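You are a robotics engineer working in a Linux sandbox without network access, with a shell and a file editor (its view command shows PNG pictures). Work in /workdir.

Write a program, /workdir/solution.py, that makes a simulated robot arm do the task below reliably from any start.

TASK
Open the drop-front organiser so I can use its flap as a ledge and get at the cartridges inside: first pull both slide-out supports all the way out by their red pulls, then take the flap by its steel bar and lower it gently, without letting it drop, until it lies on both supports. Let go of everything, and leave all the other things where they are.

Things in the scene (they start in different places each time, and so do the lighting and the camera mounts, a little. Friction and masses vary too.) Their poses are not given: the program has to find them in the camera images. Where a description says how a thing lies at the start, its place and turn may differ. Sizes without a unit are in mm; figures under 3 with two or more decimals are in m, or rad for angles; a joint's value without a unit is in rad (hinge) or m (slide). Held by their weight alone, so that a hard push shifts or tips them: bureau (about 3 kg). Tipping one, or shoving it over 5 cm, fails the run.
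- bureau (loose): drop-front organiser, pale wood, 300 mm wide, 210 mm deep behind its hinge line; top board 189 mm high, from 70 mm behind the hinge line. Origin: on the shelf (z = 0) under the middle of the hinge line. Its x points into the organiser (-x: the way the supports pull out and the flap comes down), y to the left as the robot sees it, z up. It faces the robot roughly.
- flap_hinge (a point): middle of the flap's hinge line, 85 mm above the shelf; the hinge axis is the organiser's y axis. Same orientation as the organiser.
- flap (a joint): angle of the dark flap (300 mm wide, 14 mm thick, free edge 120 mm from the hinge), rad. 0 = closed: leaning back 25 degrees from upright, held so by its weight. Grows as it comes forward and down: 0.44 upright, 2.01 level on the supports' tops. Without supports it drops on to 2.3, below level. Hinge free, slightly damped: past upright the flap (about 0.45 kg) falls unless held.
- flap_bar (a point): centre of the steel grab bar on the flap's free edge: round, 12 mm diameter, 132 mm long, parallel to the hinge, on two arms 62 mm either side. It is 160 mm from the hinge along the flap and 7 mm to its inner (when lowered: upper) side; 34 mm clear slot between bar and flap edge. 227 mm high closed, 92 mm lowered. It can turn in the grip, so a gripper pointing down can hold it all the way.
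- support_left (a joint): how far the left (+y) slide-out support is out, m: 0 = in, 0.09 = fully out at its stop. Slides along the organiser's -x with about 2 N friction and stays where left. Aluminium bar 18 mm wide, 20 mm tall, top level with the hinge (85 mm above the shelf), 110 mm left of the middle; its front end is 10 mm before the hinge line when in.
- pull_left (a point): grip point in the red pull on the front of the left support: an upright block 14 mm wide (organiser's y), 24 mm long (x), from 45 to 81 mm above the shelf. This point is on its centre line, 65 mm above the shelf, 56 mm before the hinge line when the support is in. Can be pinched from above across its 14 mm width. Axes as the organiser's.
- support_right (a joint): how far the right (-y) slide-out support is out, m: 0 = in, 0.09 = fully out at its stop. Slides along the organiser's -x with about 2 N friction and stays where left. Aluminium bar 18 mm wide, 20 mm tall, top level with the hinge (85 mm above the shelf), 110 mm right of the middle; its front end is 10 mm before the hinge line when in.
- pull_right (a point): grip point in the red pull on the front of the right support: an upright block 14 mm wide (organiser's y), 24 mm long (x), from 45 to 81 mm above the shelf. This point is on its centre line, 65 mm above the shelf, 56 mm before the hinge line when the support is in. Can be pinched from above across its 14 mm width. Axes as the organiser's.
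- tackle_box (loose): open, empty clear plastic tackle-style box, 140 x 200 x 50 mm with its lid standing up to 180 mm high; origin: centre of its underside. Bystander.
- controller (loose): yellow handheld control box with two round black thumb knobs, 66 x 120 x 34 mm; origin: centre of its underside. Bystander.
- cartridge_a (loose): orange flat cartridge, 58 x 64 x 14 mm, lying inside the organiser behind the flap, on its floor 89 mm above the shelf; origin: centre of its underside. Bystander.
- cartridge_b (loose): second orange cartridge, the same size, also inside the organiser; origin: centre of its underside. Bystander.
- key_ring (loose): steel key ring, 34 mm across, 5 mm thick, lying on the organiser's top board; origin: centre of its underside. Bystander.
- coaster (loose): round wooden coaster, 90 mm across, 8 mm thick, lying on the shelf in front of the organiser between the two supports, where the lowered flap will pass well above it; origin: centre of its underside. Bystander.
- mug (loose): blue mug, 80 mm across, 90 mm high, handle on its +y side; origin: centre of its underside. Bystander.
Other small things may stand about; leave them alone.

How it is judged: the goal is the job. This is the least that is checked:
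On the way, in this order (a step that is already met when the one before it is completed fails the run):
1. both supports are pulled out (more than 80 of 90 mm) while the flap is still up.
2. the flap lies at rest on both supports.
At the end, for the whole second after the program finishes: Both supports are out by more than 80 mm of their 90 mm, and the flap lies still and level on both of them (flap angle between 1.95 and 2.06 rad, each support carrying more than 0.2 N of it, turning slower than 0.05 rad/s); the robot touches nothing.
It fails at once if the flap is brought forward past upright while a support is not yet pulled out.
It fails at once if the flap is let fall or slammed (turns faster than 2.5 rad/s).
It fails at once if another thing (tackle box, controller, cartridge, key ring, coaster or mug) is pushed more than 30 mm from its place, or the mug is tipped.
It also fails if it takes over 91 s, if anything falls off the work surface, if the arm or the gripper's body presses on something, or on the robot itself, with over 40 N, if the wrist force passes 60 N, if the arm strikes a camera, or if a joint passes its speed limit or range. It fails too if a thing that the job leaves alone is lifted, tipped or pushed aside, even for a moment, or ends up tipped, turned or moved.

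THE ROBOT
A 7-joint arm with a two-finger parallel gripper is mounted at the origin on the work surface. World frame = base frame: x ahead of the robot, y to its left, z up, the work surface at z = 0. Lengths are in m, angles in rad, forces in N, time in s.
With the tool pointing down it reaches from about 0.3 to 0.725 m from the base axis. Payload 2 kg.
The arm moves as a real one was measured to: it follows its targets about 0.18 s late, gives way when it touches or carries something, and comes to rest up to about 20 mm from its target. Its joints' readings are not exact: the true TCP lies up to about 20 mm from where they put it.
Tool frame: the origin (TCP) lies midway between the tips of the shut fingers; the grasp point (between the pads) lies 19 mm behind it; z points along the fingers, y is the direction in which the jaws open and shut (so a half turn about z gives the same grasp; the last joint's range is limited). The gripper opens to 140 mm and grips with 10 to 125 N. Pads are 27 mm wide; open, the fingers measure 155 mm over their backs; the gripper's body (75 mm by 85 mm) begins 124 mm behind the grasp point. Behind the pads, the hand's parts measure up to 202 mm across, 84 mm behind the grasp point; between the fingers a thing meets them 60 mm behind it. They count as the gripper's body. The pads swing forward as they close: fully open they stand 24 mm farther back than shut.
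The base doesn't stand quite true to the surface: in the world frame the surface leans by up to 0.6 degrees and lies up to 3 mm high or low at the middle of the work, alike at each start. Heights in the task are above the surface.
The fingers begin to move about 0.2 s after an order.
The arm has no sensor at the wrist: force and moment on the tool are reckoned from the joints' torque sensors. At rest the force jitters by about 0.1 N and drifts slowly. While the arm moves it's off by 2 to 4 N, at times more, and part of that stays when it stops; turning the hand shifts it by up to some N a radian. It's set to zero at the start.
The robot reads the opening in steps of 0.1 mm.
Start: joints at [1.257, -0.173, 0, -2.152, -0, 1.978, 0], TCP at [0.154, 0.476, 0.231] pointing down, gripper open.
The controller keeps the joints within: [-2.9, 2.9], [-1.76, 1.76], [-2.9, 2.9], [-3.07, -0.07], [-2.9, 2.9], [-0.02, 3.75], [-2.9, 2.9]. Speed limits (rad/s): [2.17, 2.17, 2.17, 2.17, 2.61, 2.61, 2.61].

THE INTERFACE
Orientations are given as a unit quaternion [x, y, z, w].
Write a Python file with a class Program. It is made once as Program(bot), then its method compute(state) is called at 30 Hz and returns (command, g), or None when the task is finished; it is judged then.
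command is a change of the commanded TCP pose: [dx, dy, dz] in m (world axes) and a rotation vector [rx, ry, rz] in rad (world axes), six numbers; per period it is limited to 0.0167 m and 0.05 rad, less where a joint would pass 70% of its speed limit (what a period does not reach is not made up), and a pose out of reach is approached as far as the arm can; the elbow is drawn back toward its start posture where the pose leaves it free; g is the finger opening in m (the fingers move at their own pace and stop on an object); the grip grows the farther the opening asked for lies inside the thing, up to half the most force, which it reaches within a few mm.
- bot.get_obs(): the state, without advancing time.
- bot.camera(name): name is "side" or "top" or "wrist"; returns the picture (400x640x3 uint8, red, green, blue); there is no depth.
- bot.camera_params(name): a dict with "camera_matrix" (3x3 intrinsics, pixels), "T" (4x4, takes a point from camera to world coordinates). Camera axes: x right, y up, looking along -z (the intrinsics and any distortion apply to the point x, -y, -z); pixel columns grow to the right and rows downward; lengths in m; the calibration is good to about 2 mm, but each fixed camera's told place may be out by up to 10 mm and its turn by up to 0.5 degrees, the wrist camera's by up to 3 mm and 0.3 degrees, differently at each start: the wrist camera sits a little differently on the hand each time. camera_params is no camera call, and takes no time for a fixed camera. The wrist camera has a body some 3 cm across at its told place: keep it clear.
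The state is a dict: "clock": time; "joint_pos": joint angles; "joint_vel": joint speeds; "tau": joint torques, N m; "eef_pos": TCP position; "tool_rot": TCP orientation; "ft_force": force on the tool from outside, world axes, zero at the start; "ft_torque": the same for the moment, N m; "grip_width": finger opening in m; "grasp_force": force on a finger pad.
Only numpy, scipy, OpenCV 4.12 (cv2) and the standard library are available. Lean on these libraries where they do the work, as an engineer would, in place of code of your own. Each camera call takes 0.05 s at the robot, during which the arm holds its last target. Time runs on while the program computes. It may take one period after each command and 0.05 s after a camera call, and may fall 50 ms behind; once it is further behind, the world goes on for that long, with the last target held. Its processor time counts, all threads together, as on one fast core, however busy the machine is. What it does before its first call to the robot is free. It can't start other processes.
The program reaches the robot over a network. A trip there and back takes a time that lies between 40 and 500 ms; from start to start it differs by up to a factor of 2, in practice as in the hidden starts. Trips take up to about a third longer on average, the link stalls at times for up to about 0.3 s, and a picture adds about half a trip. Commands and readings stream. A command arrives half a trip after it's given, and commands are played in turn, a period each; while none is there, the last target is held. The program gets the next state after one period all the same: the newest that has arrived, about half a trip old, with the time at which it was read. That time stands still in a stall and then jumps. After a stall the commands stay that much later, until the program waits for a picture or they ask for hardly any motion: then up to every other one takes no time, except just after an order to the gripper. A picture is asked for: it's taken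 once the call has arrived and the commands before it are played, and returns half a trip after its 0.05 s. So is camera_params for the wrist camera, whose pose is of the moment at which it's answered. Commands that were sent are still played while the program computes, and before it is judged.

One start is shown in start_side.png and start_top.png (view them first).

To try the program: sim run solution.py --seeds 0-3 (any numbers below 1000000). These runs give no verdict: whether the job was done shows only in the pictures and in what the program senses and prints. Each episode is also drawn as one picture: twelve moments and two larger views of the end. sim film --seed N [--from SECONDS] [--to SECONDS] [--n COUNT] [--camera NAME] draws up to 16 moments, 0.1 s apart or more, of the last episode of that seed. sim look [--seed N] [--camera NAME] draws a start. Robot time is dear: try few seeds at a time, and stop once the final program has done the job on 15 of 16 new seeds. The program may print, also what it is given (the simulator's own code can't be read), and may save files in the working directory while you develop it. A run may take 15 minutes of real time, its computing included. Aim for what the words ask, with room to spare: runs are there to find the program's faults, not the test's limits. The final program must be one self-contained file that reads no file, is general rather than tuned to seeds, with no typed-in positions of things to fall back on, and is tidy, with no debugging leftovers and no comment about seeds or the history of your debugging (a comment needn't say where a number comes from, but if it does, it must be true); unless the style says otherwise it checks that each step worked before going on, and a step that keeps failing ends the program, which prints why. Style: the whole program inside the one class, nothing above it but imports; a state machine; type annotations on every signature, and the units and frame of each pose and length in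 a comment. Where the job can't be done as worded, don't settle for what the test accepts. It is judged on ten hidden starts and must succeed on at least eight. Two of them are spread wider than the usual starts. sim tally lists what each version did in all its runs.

View /workdir/start_side.png

View /workdir/start_top.png

```bash
cd /workdir; ls -la; sim --help; sim run --help; sim look --help; sim film --help; nproc; python3 -V
```

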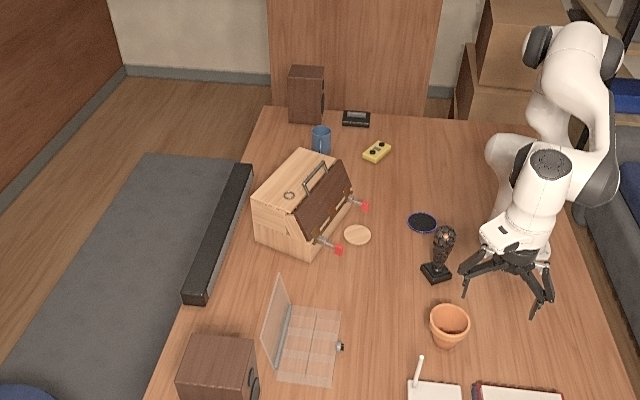

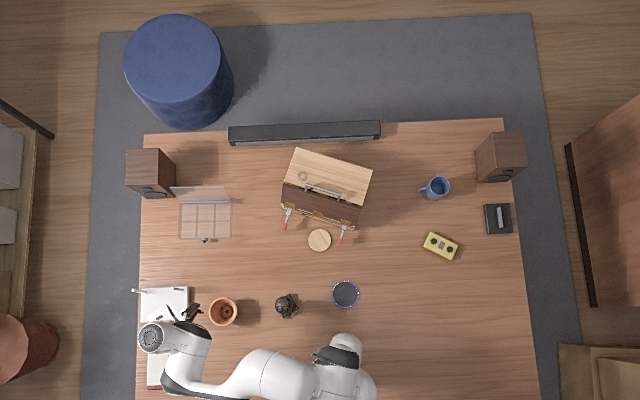

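```text
total 720
drwxr-xr-x  3 agent agent   4096 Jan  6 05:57 .
drwxr-xr-x 23 root  root    4096 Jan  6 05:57 ..
drwxr-xr-x  2 agent agent   4096 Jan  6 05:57 pics
-rw-r--r--  1 agent agent 373527 Jan  1  1970 start_side.png
-rw-r--r--  1 agent agent 347110 Jan  1  1970 start_top.png
usage: sim [-h] {run,look,film,tally} ...

positional arguments:
  {run,look,film,tally}

options:
  -h, --help            show this help message and exit
usage: sim run [-h] [--seeds SEEDS] [--film] program

positional arguments:
  program

options:
  -h, --help     show this help message and exit
  --seeds SEEDS
  --film
usage: sim look [-h] [--seed SEED] [--camera CAMERA]

options:
  -h, --help       show this help message and exit
  --seed SEED
  --camera CAMERA
usage: sim film [-h] [--seed SEED] [--from START] [--to STOP] [--n N]
                [--camera CAMERA]

options:
  -h, --help       show this help message and exit
  --seed SEED
  --from START
  --to STOP
  --n N
  --camera CAMERA
4
Python 3.13.15
```

```bash
cd /workdir; for s in 1 2 3 4 5 6; do sim look --seed $s --camera top;  sim look --seed $s --camera side; done; sim look --seed 1 --camera wrist; ls pics; sim tally; python3 -c "import cv2,scipy,numpy;print(cv2.__version__,scipy.__version__,numpy.__version__)"; pip list 2>/dev/null
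```

```text
picture: /workdir/pics/look_1.png
picture: /workdir/pics/look_2.png
picture: /workdir/pics/look_3.png
picture: /workdir/pics/look_4.png
picture: /workdir/pics/look_5.png
picture: /workdir/pics/look_6.png
picture: /workdir/pics/look_7.png
picture: /workdir/pics/look_8.png
picture: /workdir/pics/look_9.png
picture: /workdir/pics/look_10.png
picture: /workdir/pics/look_11.png
picture: /workdir/pics/look_12.png
picture: /workdir/pics/look_13.png
look_1.png
look_10.png
look_11.png
look_12.png
look_13.png
look_2.png
look_3.png
look_4.png
look_5.png
look_6.png
look_7.png
look_8.png
look_9.png
no runs yet
4.12.0 1.16.1 2.3.5
```

```bash
cd /workdir; cat > mont.py <<'E'
import sys,cv2,numpy as np
out,cols=sys.argv[1],int(sys.argv[2]); ims=[cv2.imread(f) for f in sys.argv[3:]]
h,w=ims[0].shape[:2]; ims=[cv2.resize(i,(w,h)) for i in ims]
while len(ims)%cols: ims.append(ims[0]*0)
cv2.imwrite(out,np.vstack([np.hstack(ims[i:i+cols]) for i in range(0,len(ims),cols)]))
E
python3 mont.py m.png 3 pics/look_{1,3,5,2,4,6,7,9,11,8,10,12}.png
```

View /workdir/m.png

View /workdir/pics/look_13.png

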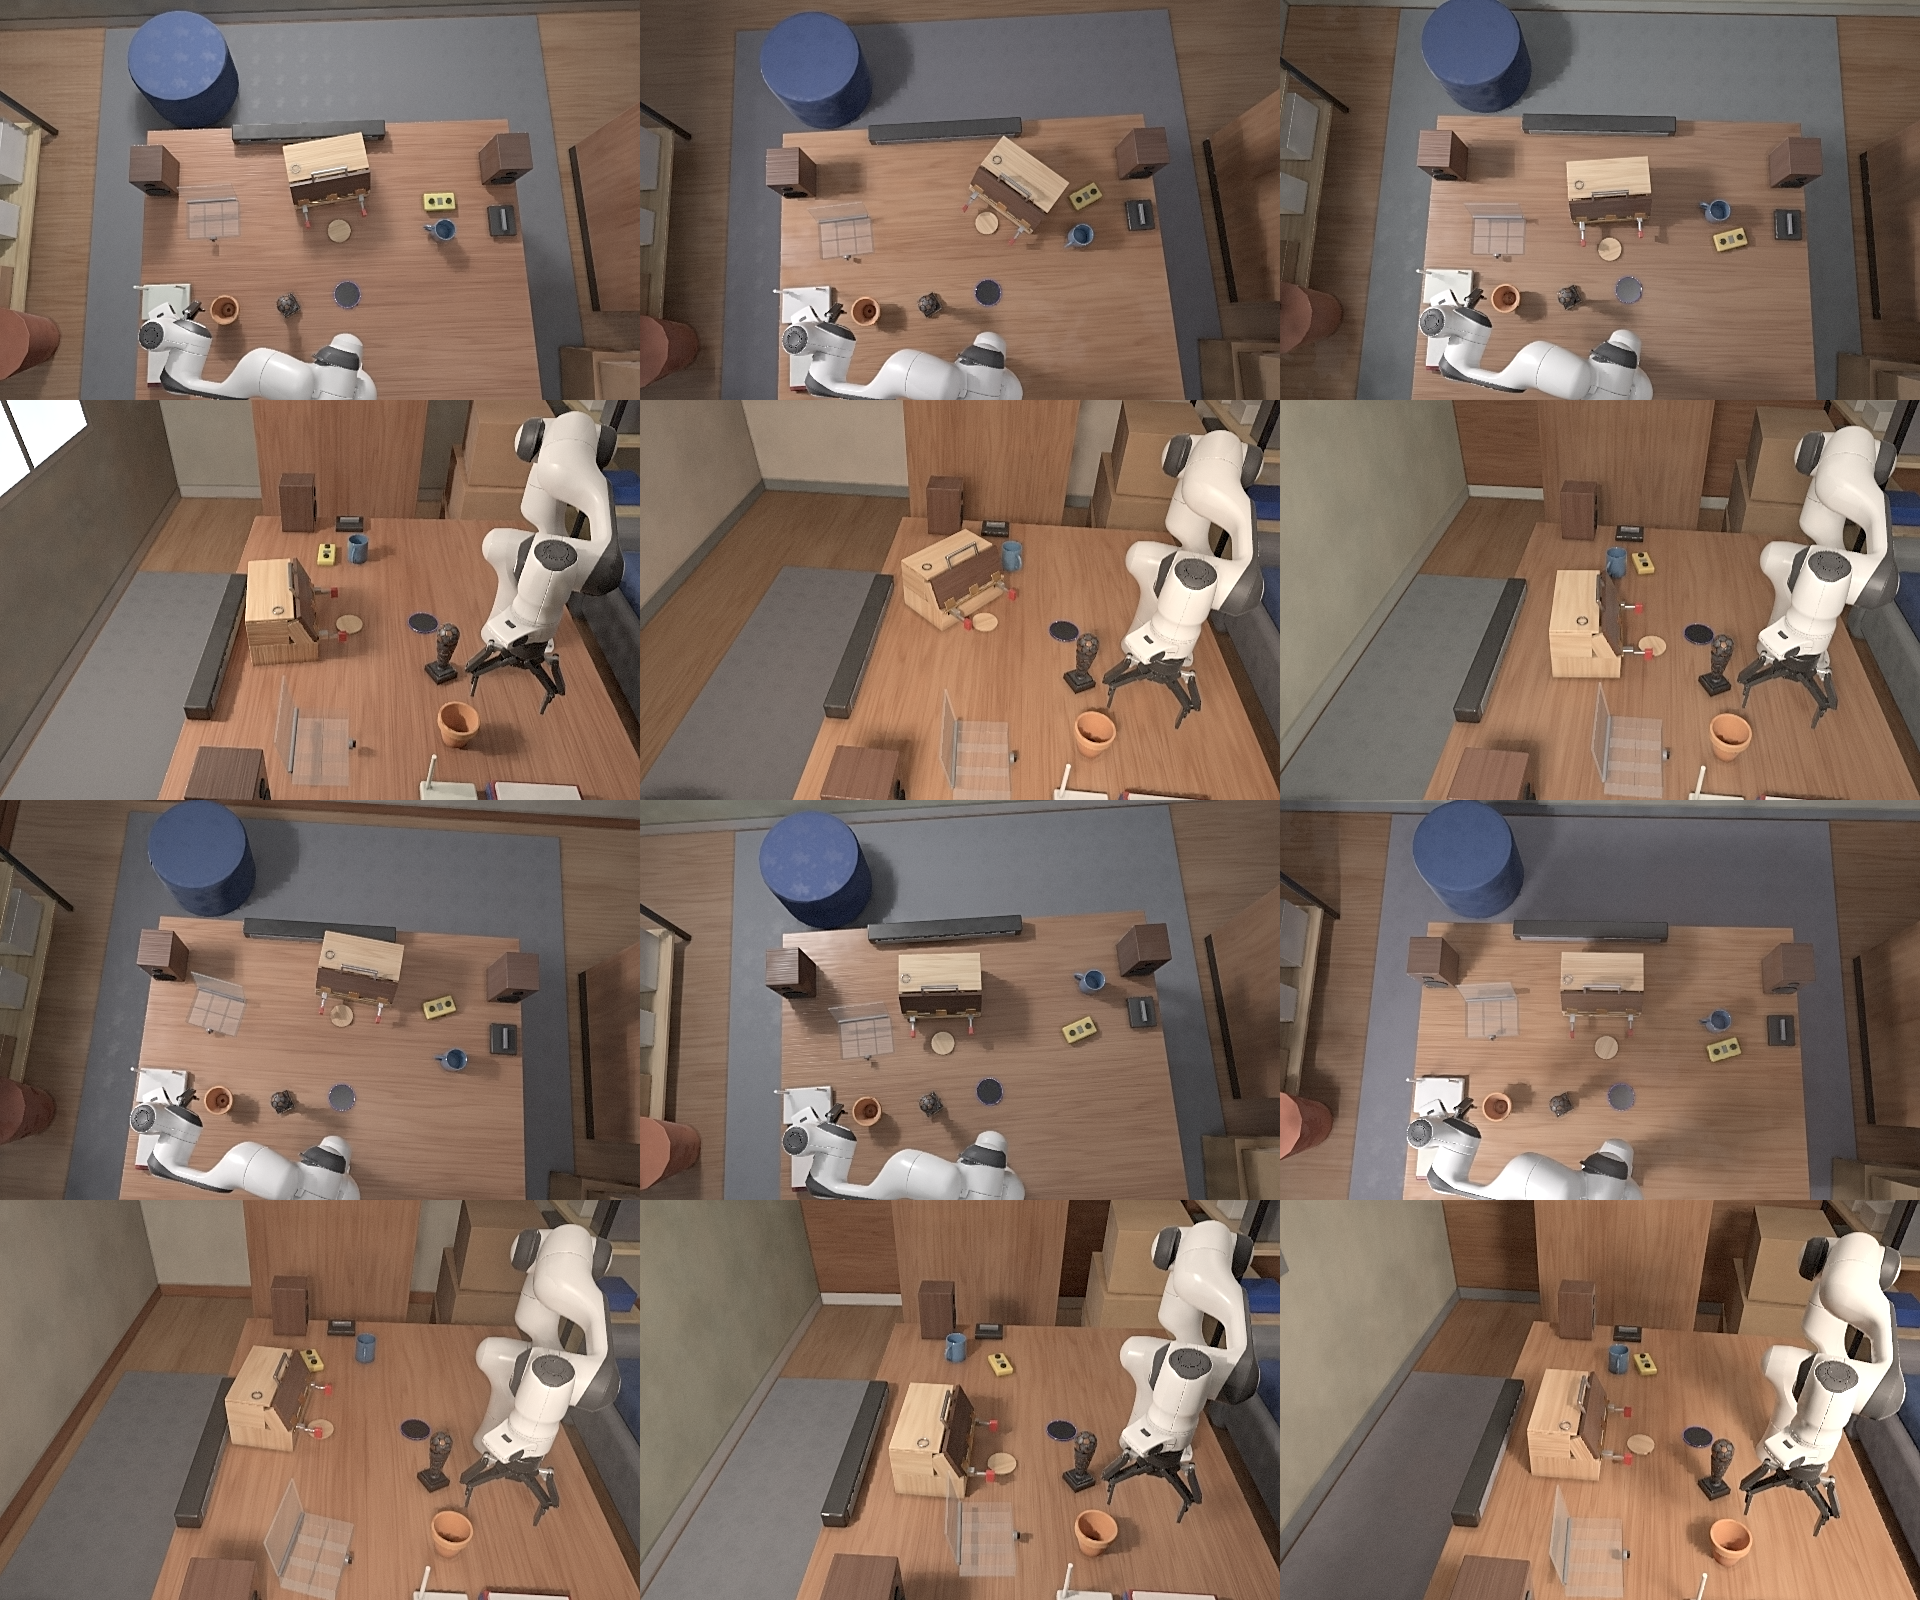

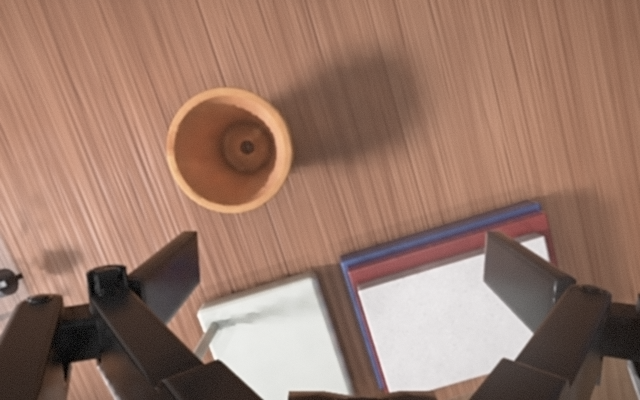

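```bash
cd /workdir; mkdir -p d; cat > probe.py <<'E'
import numpy as np, cv2, pickle, time
from scipy.spatial.transform import Rotation as R
np.set_printoptions(precision=4,suppress=True,linewidth=150)
class Program:
    def __init__(s,bot):
        s.bot=bot; s.log=[]; s.pics=[]; s.g=0.14
        s.st=bot.get_obs(); print(s.st)
        s.p=np.array(s.st['eef_pos']); s.r=R.from_quat(s.st['tool_rot'])
        s.gen=s.run()
    def snap(s,n):
        im=s.bot.camera(n); cp=s.bot.camera_params(n); st=s.bot.get_obs()
        s.pics.append((n,im,cp,st))
        T=np.array(cp['T'])
        if n=='wrist':
            r=R.from_quat(st['tool_rot'])
            print(st['clock'],'cam in tool',r.inv().apply(T[:3,3]-st['eef_pos']),(r.inv()*R.from_matrix(T[:3,:3])).as_rotvec(),'err',st['eef_pos']-s.p,(r*s.r.inv()).as_rotvec(),'F',st['ft_force'],st['joint_pos'])
        else: print(n,cp)
    def move(s,p,r,T,wait=1.0):
        p0,r0=s.p.copy(),s.r; dv=(r*r0.inv()).as_rotvec(); n=int(T*30); last=0
        for i in range(1,n+1):
            u=i/n; u=u*u*(3-2*u)
            yield np.r_[(p-p0)*(u-last),dv*(u-last)]
            s.p=p0+(p-p0)*u; s.r=R.from_rotvec(dv*u)*r0; last=u
        for i in range(int(wait*30)): yield np.zeros(6)
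    def run(s):
        s.snap('top'); s.snap('side'); s.snap('wrist'); print(s.pics[-1][2]); print(s.r.as_matrix())
        yield from s.move(s.p+[0,0,.14],s.r,1.2,0)
        down=lambda a:R.from_euler('z',a)*R.from_euler('x',np.pi)
        yield from s.move(np.array([.42,.0,.37]),down(0),3.5)
        s.snap('wrist'); s.g=0.05
        yield from s.move(np.array([.5,.0,.30]),down(0),1.5)
        s.snap('wrist'); s.snap('top'); s.snap('side')
        for d in ([.004,0,0],[.004,0,0],[-.004,0,0],[-.004,0,0],[-.004,0,0],[0,.004,0],[0,.004,0],[0,-.004,0],[0,-.004,0],[0,0,.004],[0,0,-.004]):
            yield from s.move(s.p+d,s.r,.2,.7)
        s.g=0
        yield from s.move(np.array([.5,.0,.33]),down(np.pi/2),2)
        s.snap('wrist'); s.snap('top'); s.snap('side')
        pickle.dump((s.log,s.pics),open('d/probe.pkl','wb'))
    def compute(s,st):
        s.st=st
        c=next(s.gen,None)
        s.log.append((st,s.p.copy(),s.r.as_quat(),s.g))
        return None if c is None else (c,s.g)
E
sim run probe.py --seeds 3
```

```text
seed 3: ran (25.27 s)
  peaks (forces smoothed over 0.04 s; joint_speed as a share of its limit): {'wrist_N': 1.0, 'joint_speed': 0.44}
  printed:
    {'clock': 0.0, 'joint_pos': array([ 1.257 , -0.1685, -0.    , -2.1512,  0.    ,  1.9785,  0.    ]), 'joint_vel': array([ 0.0002,  0.002 , -0.0009, -0.0025, -0.    , -0.0016,  0.0001]), 'tau': array([ -0.2228, -26.3802,  -0.4647,  24.1895,   0.6451,   2.6198,  -0.0268]), 'eef_pos': array([0.1543, 0.4754, 0.229 ]), 'tool_rot': array([ 0.8089,  0.5879, -0.0017,  0.0012]), 'ft_force': array([0., 0., 0.]), 'ft_torque': array([-0.0014, -0.0019, -0.0029]), 'grasp_force': 0.0, 'grip_width': 0.139932}
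    top {'camera_matrix': array([[495.9519,   0.    , 321.3964],
           [  0.    , 495.9519, 201.3306],
           [  0.    ,   0.    ,   1.    ]]), 'T': array([[ 0.0231,  0.982 , -0.1874,  0.2272],
           [-0.9997,  0.0223, -0.0066,  0.0376],
           [-0.0023,  0.1875,  0.9823,  1.947 ],
           [ 0.    ,  0.    ,  0.    ,  1.    ]])}
    side {'camera_matrix': array([[493.6461,   0.    , 321.547 ],
           [  0.    , 493.6461, 203.8224],
           [  0.    ,   0.    ,   1.    ]]), 'T': array([[-0.9954,  0.0695, -0.0655,  0.4769],
           [-0.0944, -0.6138,  0.7838,  1.216 ],
           [ 0.0143,  0.7864,  0.6176,  1.1082],
           [ 0.    ,  0.    ,  0.    ,  1.    ]])}
    0.725 cam in tool [-0.0651  0.0086 -0.223 ] [ 2.1166 -2.1168 -0.2119] err [ 0. -0. -0.] [-0. -0.  0.] F [-0.0347 -0.121   0.1047] [ 1.257  -0.1685 -0.     -2.1512 -0.      1.9785 -0.    ]
    {'camera_matrix': array([[423.9368,   0.    , 326.979 ],
           [  0.    , 423.9368, 203.1284],
           [  0.    ,   0.    ,   1.    ]]), 'T': array([[-0.9512, -0.3027, -0.0596,  0.1426],
           [ 0.3085, -0.9332, -0.1845,  0.4117],
           [ 0.0002, -0.1939,  0.981 ,  0.4522],
           [ 0.    ,  0.    ,  0.    ,  1.    ]])}
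    [[ 0.3087  0.9512 -0.0013]
     [ 0.9512 -0.3087 -0.004 ]
     [-0.0042 -0.     -1.    ]]
    6.8167 cam in tool [-0.0651  0.0085 -0.223 ] [ 2.1166 -2.1168 -0.212 ] err [-0.0081 -0.0024 -0.0031] [-0.0095  0.0094 -0.0124] F [ 1.3208 -0.7477 -1.111 ] [ 0.2612 -0.4517 -0.1988 -2.0568 -0.095   1.6024  0.0983]
    9.7333 cam in tool [-0.0651  0.0086 -0.223 ] [ 2.1166 -2.1168 -0.2119] err [-0.0077 -0.0026 -0.0028] [-0.0128  0.0093 -0.0133] F [-0.6423 -0.2971 -2.8447] [ 0.115  -0.2105 -0.1014 -2.0182 -0.0346  1.7991  0.0372]
    top {'camera_matrix': array([[495.9519,   0.    , 321.3964],
           [  0.    , 495.9519, 201.3306],
           [  0.    ,   0.    ,   1.    ]]), 'T': array([[ 0.0231,  0.982 , -0.1874,  0.2272],
           [-0.9997,  0.0223, -0.0066,  0.0376],
           [-0.0023,  0.1875,  0.9823,  1.947 ],
           [ 0.    ,  0.    ,  0.    ,  1.    ]])}
    side {'camera_matrix': array([[493.6461,   0.    , 321.547 ],
           [  0.    , 493.6461, 203.8224],
           [  0.    ,   0.    ,   1.    ]]), 'T': array([[-0.9954,  0.0695, -0.0655,  0.4769],
           [-0.0944, -0.6138,  0.7838,  1.216 ],
           [ 0.0143,  0.7864,  0.6176,  1.1082],
           [ 0.    ,  0.    ,  0.    ,  1.    ]])}
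    23.4583 cam in tool [-0.0651  0.0086 -0.223 ] [ 2.1166 -2.1168 -0.2119] err [ 0.0025 -0.0012 -0.0065] [-0.0013 -0.0076 -0.0153] F [-0.0962 -0.3804 -1.4476] [ 0.0806 -0.1968 -0.0742 -1.9412 -0.0162  1.7525 -1.5449]
    top {'camera_matrix': array([[495.9519,   0.    , 321.3964],
           [  0.    , 495.9519, 201.3306],
           [  0.    ,   0.    ,   1.    ]]), 'T': array([[ 0.0231,  0.982 , -0.1874,  0.2272],
           [-0.9997,  0.0223, -0.0066,  0.0376],
           [-0.0023,  0.1875,  0.9823,  1.947 ],
           [ 0.    ,  0.    ,  0.    ,  1.    ]])}
    side {'camera_matrix': array([[493.6461,   0.    , 321.547 ],
           [  0.    , 493.6461, 203.8224],
           [  0.    ,   0.    ,   1.    ]]), 'T': array([[-0.9954,  0.0695, -0.0655,  0.4769],
           [-0.0944, -0.6138,  0.7838,  1.216 ],
           [ 0.0143,  0.7864,  0.6176,  1.1082],
           [ 0.    ,  0.    ,  0.    ,  1.    ]])}
seed 3 drawn, picture: /workdir/pics/film_1_3.png
1 run
```

```bash
cd /workdir; cat > a.py <<'E'
import pickle,cv2,numpy as np
np.set_printoptions(precision=4,suppress=True,linewidth=150)
log,pics=pickle.load(open('d/probe.pkl','rb'))
for i,p in enumerate(pics): cv2.imwrite(f'd/p{i}.png',p[1][...,::-1])
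for st,p,q,g in log[::6]: print(round(st['clock'],2),p,(st['eef_pos']-p)*1000//.1/10,st['ft_force'].round(1),round(st['grip_width'],4))
E
python3 a.py; python3 mont.py m.png 3 d/p{3,4,5,6,7,9}.png
```

View /workdir/m.png

```text
0.0 [0.1543 0.4754 0.229 ] [0. 0. 0.] [0. 0. 0.] 0.1399
0.93 [0.1543 0.4754 0.2393] [  0.   -0.1 -10.4] [-0.1 -0.1  0.1] 0.1399
1.12 [0.1543 0.4754 0.2653] [  0.    0.1 -36.2] [ 0.3 -0.3 -0.7] 0.1399
1.32 [0.1543 0.4754 0.299 ] [  1.2   3.8 -60.2] [ 0.1 -0.1 -2.6] 0.1399
1.52 [0.1543 0.4754 0.3327] [  1.5   4.7 -66.4] [-0.1 -2.6 -2.6] 0.1399
1.73 [0.1543 0.4754 0.3586] [  1.3   4.  -56.5] [-1.6 -1.9 -1.4] 0.1399
1.92 [0.1543 0.4754 0.369 ] [  1.1   3.5 -34.3] [-0.3 -1.6 -2.9] 0.1399
2.12 [0.1568 0.4709 0.369 ] [ -1.6   7.3 -10.5] [-0.3 -2.2 -2.8] 0.1399
2.33 [0.1639 0.4582 0.369 ] [-8.7 20.  -3. ] [-1.6 -0.7 -2.5] 0.1399
2.52 [0.175  0.4383 0.3691] [-17.2  36.9  -3.6] [-1.7 -0.8 -2.6] 0.1399
2.72 [0.1896 0.4122 0.3691] [-21.4  54.3  -2.9] [-1.6 -0.2 -3.1] 0.1399
2.89 [0.2069 0.3811 0.3692] [-26.9  69.2  -1.8] [ 0.1 -1.4 -1.1] 0.1399
3.13 [0.2266 0.3461 0.3693] [-26.7  70.7   0.2] [-0.4 -2.3 -1.6] 0.1399
3.32 [0.2478 0.308  0.3693] [-30.2  77.8   1.1] [-1.8 -1.7 -1.7] 0.1399
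3.53 [0.2701 0.2682 0.3694] [-29.3  76.9   1.5] [-0.2 -1.3 -1.2] 0.1399
3.73 [0.2928 0.2275 0.3695] [-30.4  78.9   1.6] [-0.6  1.  -2.2] 0.1399
3.92 [0.3154 0.1871 0.3696] [-30.8  79.2   1.5] [-0.1  0.5 -2.4] 0.1399
4.12 [0.3373 0.148  0.3697] [-28.7  74.3   1.3] [-0.5 -2.  -1.8] 0.1399
4.29 [0.3578 0.1114 0.3698] [-30.4  76.5   1.1] [-1.2 -1.  -1.8] 0.1399
4.51 [0.3763 0.0781 0.3698] [-27.1  66.2  -0.1] [-1.2 -0.9 -1.2] 0.1399
4.73 [0.3924 0.0494 0.3699] [-27.7  52.3  -2.2] [-0.5 -0.5 -1.9] 0.1399
4.93 [0.4053 0.0263 0.3699] [-30.2  42.7  -3.3] [-0.1 -1.9 -3. ] 0.1399
5.12 [0.4145 0.0099 0.37  ] [-28.   33.3  -3.1] [ 0.8 -1.7 -1.9] 0.1399
5.33 [0.4194 0.0011 0.37  ] [-20.8  20.4  -3.3] [ 0.  -1.6 -1.4] 0.1399
5.52 [0.42 0.   0.37] [-12.8   5.8  -3.8] [ 1.  -1.6 -2.7] 0.1399
5.72 [0.42 0.   0.37] [-8.3 -2.8 -4.1] [ 1.8 -1.7 -1.6] 0.1399
5.93 [0.42 0.   0.37] [-7.9 -2.5 -3.5] [ 1.4 -1.5 -2. ] 0.1399
6.13 [0.42 0.   0.37] [-8.2 -2.  -3.1] [ 1.4 -0.8 -2. ] 0.1399
6.32 [0.42 0.   0.37] [-8.2 -2.2 -3. ] [ 1.6 -1.  -1.7] 0.1399
6.91 [0.421  0.     0.3691] [-9.2 -2.5 -2.3] [ 1.2 -0.7 -1.2] 0.1399
7.11 [0.4283 0.     0.3627] [-16.4  -2.4   4. ] [ 0.9 -1.1 -1.1] 0.1399
7.3 [0.4407 0.     0.3519] [-26.4  -2.1  14. ] [-0.  -1.4 -1.6] 0.1031
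7.53 [0.456  0.     0.3385] [-31.7  -2.   20.1] [-0.2 -2.  -1.7] 0.0505
7.72 [0.4718 0.     0.3246] [-36.3  -2.   23.2] [ 0.2 -1.4 -0.6] 0.05
7.92 [0.486  0.     0.3123] [-36.   -1.9  21.7] [ 0.  -2.6 -1.8] 0.05
8.12 [0.4961 0.     0.3034] [-31.3  -2.   15.9] [-1.2 -2.6 -1. ] 0.05
8.32 [0.5 0.  0.3] [-21.2  -2.2   6.5] [-0.4 -2.6 -1.9] 0.05
8.52 [0.5 0.  0.3] [-12.3  -2.4  -1.5] [-0.7 -1.6 -3.3] 0.05
8.68 [0.5 0.  0.3] [-9.  -2.6 -4.3] [-0.3 -0.9 -3.1] 0.05
8.91 [0.5 0.  0.3] [-7.9 -2.6 -3.5] [-0.9 -0.4 -2.9] 0.05
9.12 [0.5 0.  0.3] [-7.7 -2.6 -3.1] [-0.5 -0.3 -3. ] 0.05
9.32 [0.5 0.  0.3] [-7.7 -2.6 -3. ] [-0.7 -0.3 -3. ] 0.05
10.37 [0.504 0.    0.3  ] [-11.7  -2.7  -2.9] [-0.7 -0.3 -2.9] 0.05
10.58 [0.504 0.    0.3  ] [-10.8  -2.6  -2.5] [-0.8  0.3 -2.8] 0.05
10.76 [0.504 0.    0.3  ] [-9.1 -2.6 -2.6] [-0.4 -0.6 -3.2] 0.05
10.98 [0.504 0.    0.3  ] [-8.4 -2.6 -3. ] [-0.6 -0.5 -2.5] 0.05
11.18 [0.506 0.    0.3  ] [-10.4  -2.6  -2.9] [-0.6 -0.6 -2.5] 0.05
11.38 [0.508 0.    0.3  ] [-12.3  -2.6  -2.8] [-0.7 -0.6 -2.6] 0.05
11.56 [0.508 0.    0.3  ] [-11.   -2.6  -2.4] [-0.9 -0.7 -2.9] 0.05
11.77 [0.508 0.    0.3  ] [-8.8 -2.6 -2.8] [-1.4 -1.  -2.8] 0.05
11.97 [0.508 0.    0.3  ] [-8.3 -2.7 -3.1] [-1.1 -0.8 -3. ] 0.05
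12.16 [0.504 0.    0.3  ] [-4.2 -2.7 -2.9] [-1.1 -0.8 -3.2] 0.05
12.38 [0.504 0.    0.3  ] [-4.1 -2.7 -2.9] [-1.1 -0.8 -3.1] 0.05
12.57 [0.504 0.    0.3  ] [-4.1 -2.7 -2.8] [-1.1 -0.7 -3.1] 0.05
12.78 [0.504 0.    0.3  ] [-4.1 -2.7 -2.8] [-1.3 -0.8 -3.2] 0.05
12.96 [0.502 0.    0.3  ] [-2.1 -2.7 -2.8] [-1.2 -0.7 -3.2] 0.05
13.16 [0.5 0.  0.3] [-0.1 -2.7 -2.8] [-1.3 -0.7 -3.3] 0.05
13.36 [0.5 0.  0.3] [-0.1 -2.8 -2.8] [-1.3 -0.7 -3.3] 0.05
13.57 [0.5 0.  0.3] [-0.1 -2.8 -2.8] [-1.2 -0.6 -3.3] 0.05
13.77 [0.5 0.  0.3] [-0.1 -2.8 -2.8] [-1.3 -0.7 -3.3] 0.05
13.97 [0.496 0.    0.3  ] [ 3.8 -2.8 -2.8] [-1.3 -0.6 -3.4] 0.05
14.18 [0.496 0.    0.3  ] [ 3.8 -2.8 -2.7] [-1.2 -0.5 -3.3] 0.05
14.37 [0.496 0.    0.3  ] [ 3.8 -2.8 -2.7] [-1.2 -0.5 -3.3] 0.05
14.57 [0.496 0.    0.3  ] [ 3.8 -2.8 -2.7] [-1.2 -0.5 -3.4] 0.05
14.78 [0.496 0.002 0.3  ] [ 3.8 -4.8 -2.7] [-1.3 -0.5 -3.4] 0.05
14.93 [0.496 0.004 0.3  ] [ 3.8 -6.8 -2.7] [-1.3 -0.5 -3.4] 0.05
15.18 [0.496 0.004 0.3  ] [ 3.8 -4.4 -2.7] [-0.4 -1.4 -2.8] 0.05
15.36 [0.496 0.004 0.3  ] [ 3.8 -2.7 -2.7] [-0.5 -1.5 -2. ] 0.05
15.57 [0.496 0.004 0.3  ] [ 3.8 -2.8 -2.7] [-0.3 -1.8 -2.2] 0.05
15.78 [0.496 0.008 0.3  ] [ 3.8 -7.  -2.7] [ 0.1 -1.5 -2. ] 0.05
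15.97 [0.496 0.008 0.3  ] [ 3.8 -5.8 -2.7] [ 0.5 -2.1 -1.1] 0.05
16.18 [0.496 0.008 0.3  ] [ 3.8 -3.1 -2.7] [-0.2 -2.7 -2.2] 0.05
16.37 [0.496 0.008 0.3  ] [ 3.8 -2.9 -2.7] [-0.3 -2.7 -1.9] 0.05
16.57 [0.496 0.006 0.3  ] [ 3.8 -0.9 -2.7] [-0.4 -2.7 -1.8] 0.05
16.75 [0.496 0.004 0.3  ] [ 3.8  1.  -2.7] [-0.6 -2.7 -1.9] 0.05
16.98 [0.496 0.004 0.3  ] [ 3.8 -1.2 -2.7] [-1.1 -1.2 -1.5] 0.05
17.18 [0.496 0.004 0.3  ] [ 3.8 -2.3 -2.7] [-0.1 -0.8 -1.3] 0.05
17.38 [0.496 0.004 0.3  ] [ 3.8 -2.3 -2.7] [-0.2 -0.7 -1.1] 0.05
17.57 [0.496 0.    0.3  ] [ 3.8  1.7 -2.7] [-0.2 -0.7 -1.2] 0.05
17.78 [0.496 0.    0.3  ] [ 3.8  0.6 -2.7] [ 0.1 -0.3 -1.6] 0.05
17.98 [0.496 0.    0.3  ] [ 3.8 -1.5 -2.7] [ 0.5 -0.1 -1. ] 0.05
18.17 [0.496 0.    0.3  ] [ 3.8 -1.7 -2.7] [ 0.4 -0.4 -1.1] 0.05
18.38 [0.496 0.    0.302] [ 3.8 -1.7 -4.7] [ 0.5 -0.5 -1. ] 0.05
18.57 [0.496 0.    0.304] [ 3.8 -1.7 -6.6] [ 0.6 -0.5 -1.2] 0.05
18.77 [0.496 0.    0.304] [ 3.9 -1.7 -5.2] [ 0.3 -0.2 -1.8] 0.05
18.98 [0.496 0.    0.304] [ 4.  -1.7 -4. ] [ 0.6 -0.3 -1.7] 0.05
19.18 [0.496 0.    0.304] [ 4.  -1.8 -3.9] [ 0.5 -0.5 -1.8] 0.05
19.38 [0.496 0.    0.3  ] [ 4.  -1.8  0.1] [ 0.4 -0.5 -1.6] 0.05
19.57 [0.496 0.    0.3  ] [ 4.  -1.9  0.1] [ 0.5 -0.6 -1.6] 0.05
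19.77 [0.496 0.    0.3  ] [ 3.7 -2.  -0.4] [ 0.7 -0.7 -1.3] 0.05
19.97 [0.496 0.    0.3  ] [ 3.6 -2.  -0.5] [ 0.8 -0.2 -1.1] 0.05
20.18 [0.496  0.     0.3002] [ 3.6 -2.1 -0.7] [ 0.7 -0.3 -1.1] 0.05
20.36 [0.4962 0.     0.3018] [ 3.3 -2.1 -2.3] [ 0.5 -0.1 -1.1] 0.05
20.56 [0.4966 0.     0.3047] [ 3.  -2.1 -5.2] [ 1.1 -0.5 -1.9] 0.0152
20.77 [0.4971 0.     0.3085] [ 2.5 -2.1 -8.9] [-0.6 -1.7 -2. ] 0.0
20.96 [0.4977 0.     0.3128] [  1.9  -2.2 -12.9] [ 1.  -0.5 -2.2] 0.0
21.18 [0.4983 0.     0.3172] [  2.4  -3.5 -14.6] [-0.4 -1.3 -1.4] 0.0
21.37 [0.4989 0.     0.3215] [  4.3  -3.4 -15.1] [ 0.9 -2.3 -2.8] 0.0
21.57 [0.4994 0.     0.3253] [  4.   -2.7 -14.3] [-0.3 -2.3 -2.4] 0.0
21.78 [0.4998 0.     0.3282] [  3.4  -2.2 -12.2] [ 0.3 -0.7 -1. ] 0.0
21.98 [0.5    0.     0.3298] [  2.8  -1.8 -10.2] [-0.3 -0.7 -2.4] 0.0
22.18 [0.5  0.   0.33] [ 2.6 -1.5 -7.8] [-0.2 -1.7 -2.7] 0.0
22.38 [0.5  0.   0.33] [ 2.5 -1.5 -6.6] [-0.3 -0.5 -1.2] 0.0
22.57 [0.5  0.   0.33] [ 2.4 -1.5 -6.5] [-0.6 -0.3 -1.3] 0.0
22.77 [0.5  0.   0.33] [ 2.4 -1.5 -6.5] [-0.5 -0.4 -1.4] 0.0
22.97 [0.5  0.   0.33] [ 2.4 -1.5 -6.5] [-0.3 -0.3 -1.3] 0.0
```

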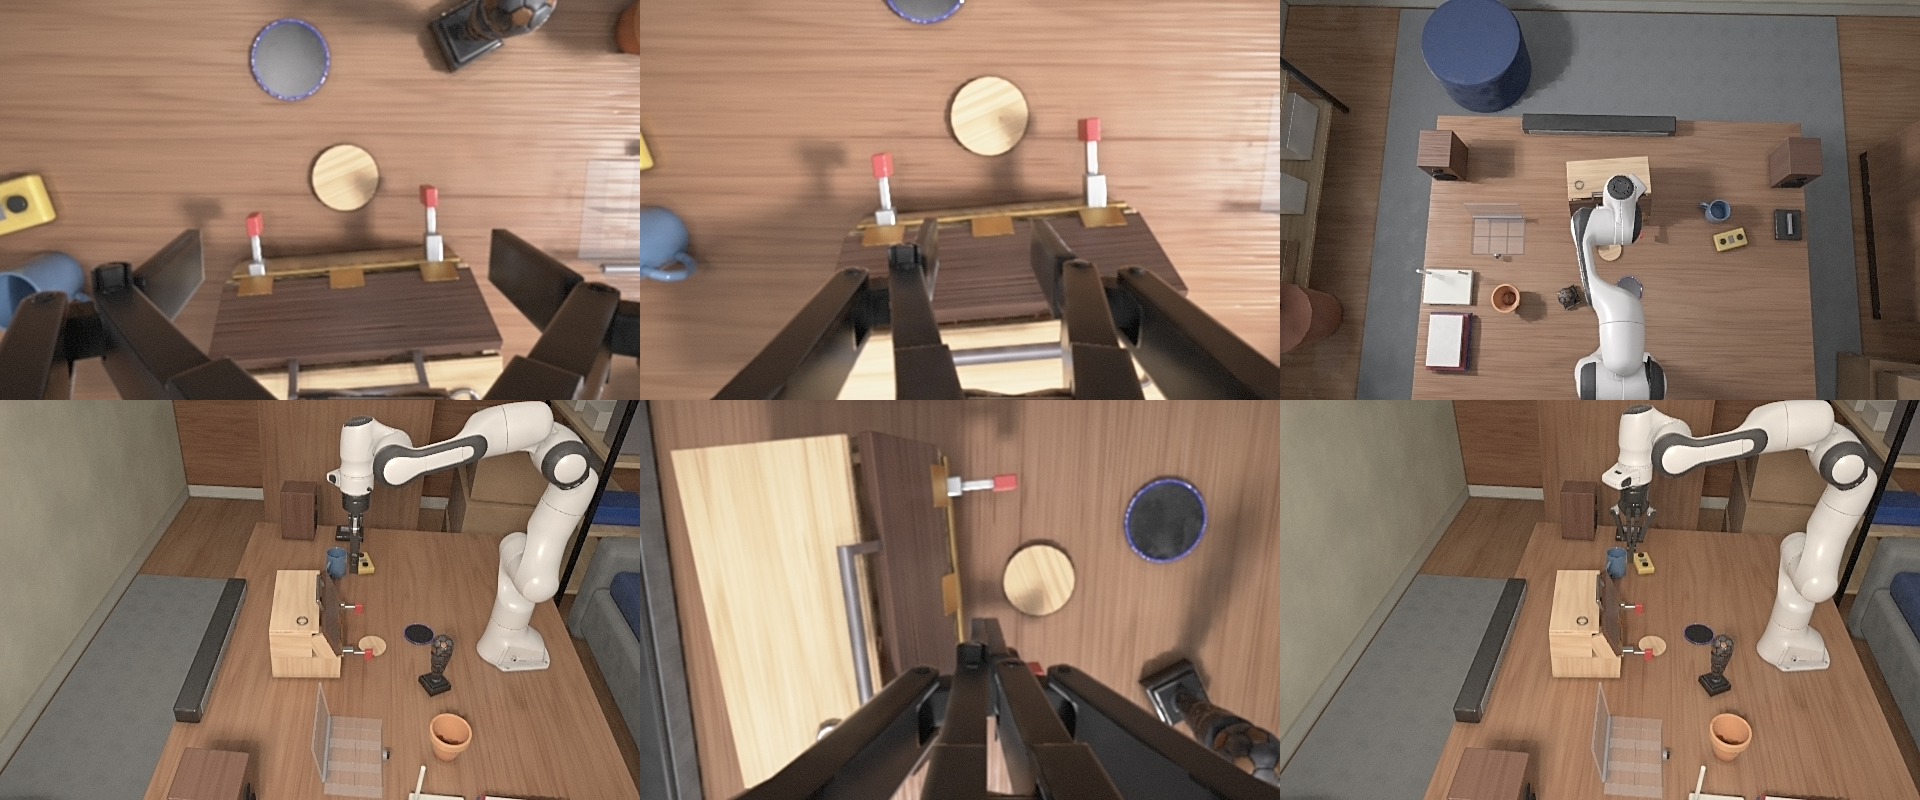

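```bash
cd /workdir; cat > a.py <<'E'
import pickle,cv2,numpy as np
np.set_printoptions(precision=4,suppress=True,linewidth=150)
log,pics=pickle.load(open('d/probe.pkl','rb'))
z=lambda i,x,y,w,h,k:cv2.resize(pics[i][1][y:y+h,x:x+w,::-1],None,fx=k,fy=k,interpolation=cv2.INTER_CUBIC)
cv2.imwrite('m.png',np.vstack([z(3,170,170,400,230,4),z(4,170,100,400,200,4)]))
cv2.imwrite('m2.png',np.hstack([z(0,260,140,130,130,6),z(1,250,150,130,130,6)]))
def ray(cp,u,v):
    K=cp['camera_matrix'];T=cp['T'];d=np.array([(u-K[0,2])/K[0,0],-(v-K[1,2])/K[1,1],-1]);return T[:3,3],T[:3,:3]@d
def hit(cp,u,v,z):
    o,d=ray(cp,u,v);return o+d*(z-o[2])/d[2]
print('trophy',hit(pics[1][2],435,285,0.01),[hit(pics[1][2],442,236,z) for z in (.12,.15,.18,.2)],hit(pics[0][2],289,297,.15))
print(hit(pics[0][2],302,242,.075),hit(pics[0][2],360,234,.075))
print(hit(pics[3][2],429,196,.075),hit(pics[3][2],254,224,.075))
print(hit(pics[4][2],449,129,.075),hit(pics[4][2],242,165,.075))
print(hit(pics[7][2],365,82,.075))
E
python3 a.py
```

View /workdir/m.png

View /workdir/m2.png

```text
trophy [0.2188 0.1756 0.01  ] [array([0.2067, 0.0772, 0.12  ]), array([0.2149, 0.1118, 0.15  ]), array([0.2231, 0.1463, 0.18  ]), array([0.2285, 0.1694, 0.2   ])] [0.221  0.1569 0.15  ]
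[0.4261 0.1199 0.075 ] [ 0.4616 -0.0992  0.075 ]
[0.4403 0.1117 0.075 ] [ 0.4735 -0.1058  0.075 ]
[0.4384 0.1128 0.075 ] [ 0.473  -0.1034  0.075 ]
[ 0.4705 -0.1035  0.075 ]
```

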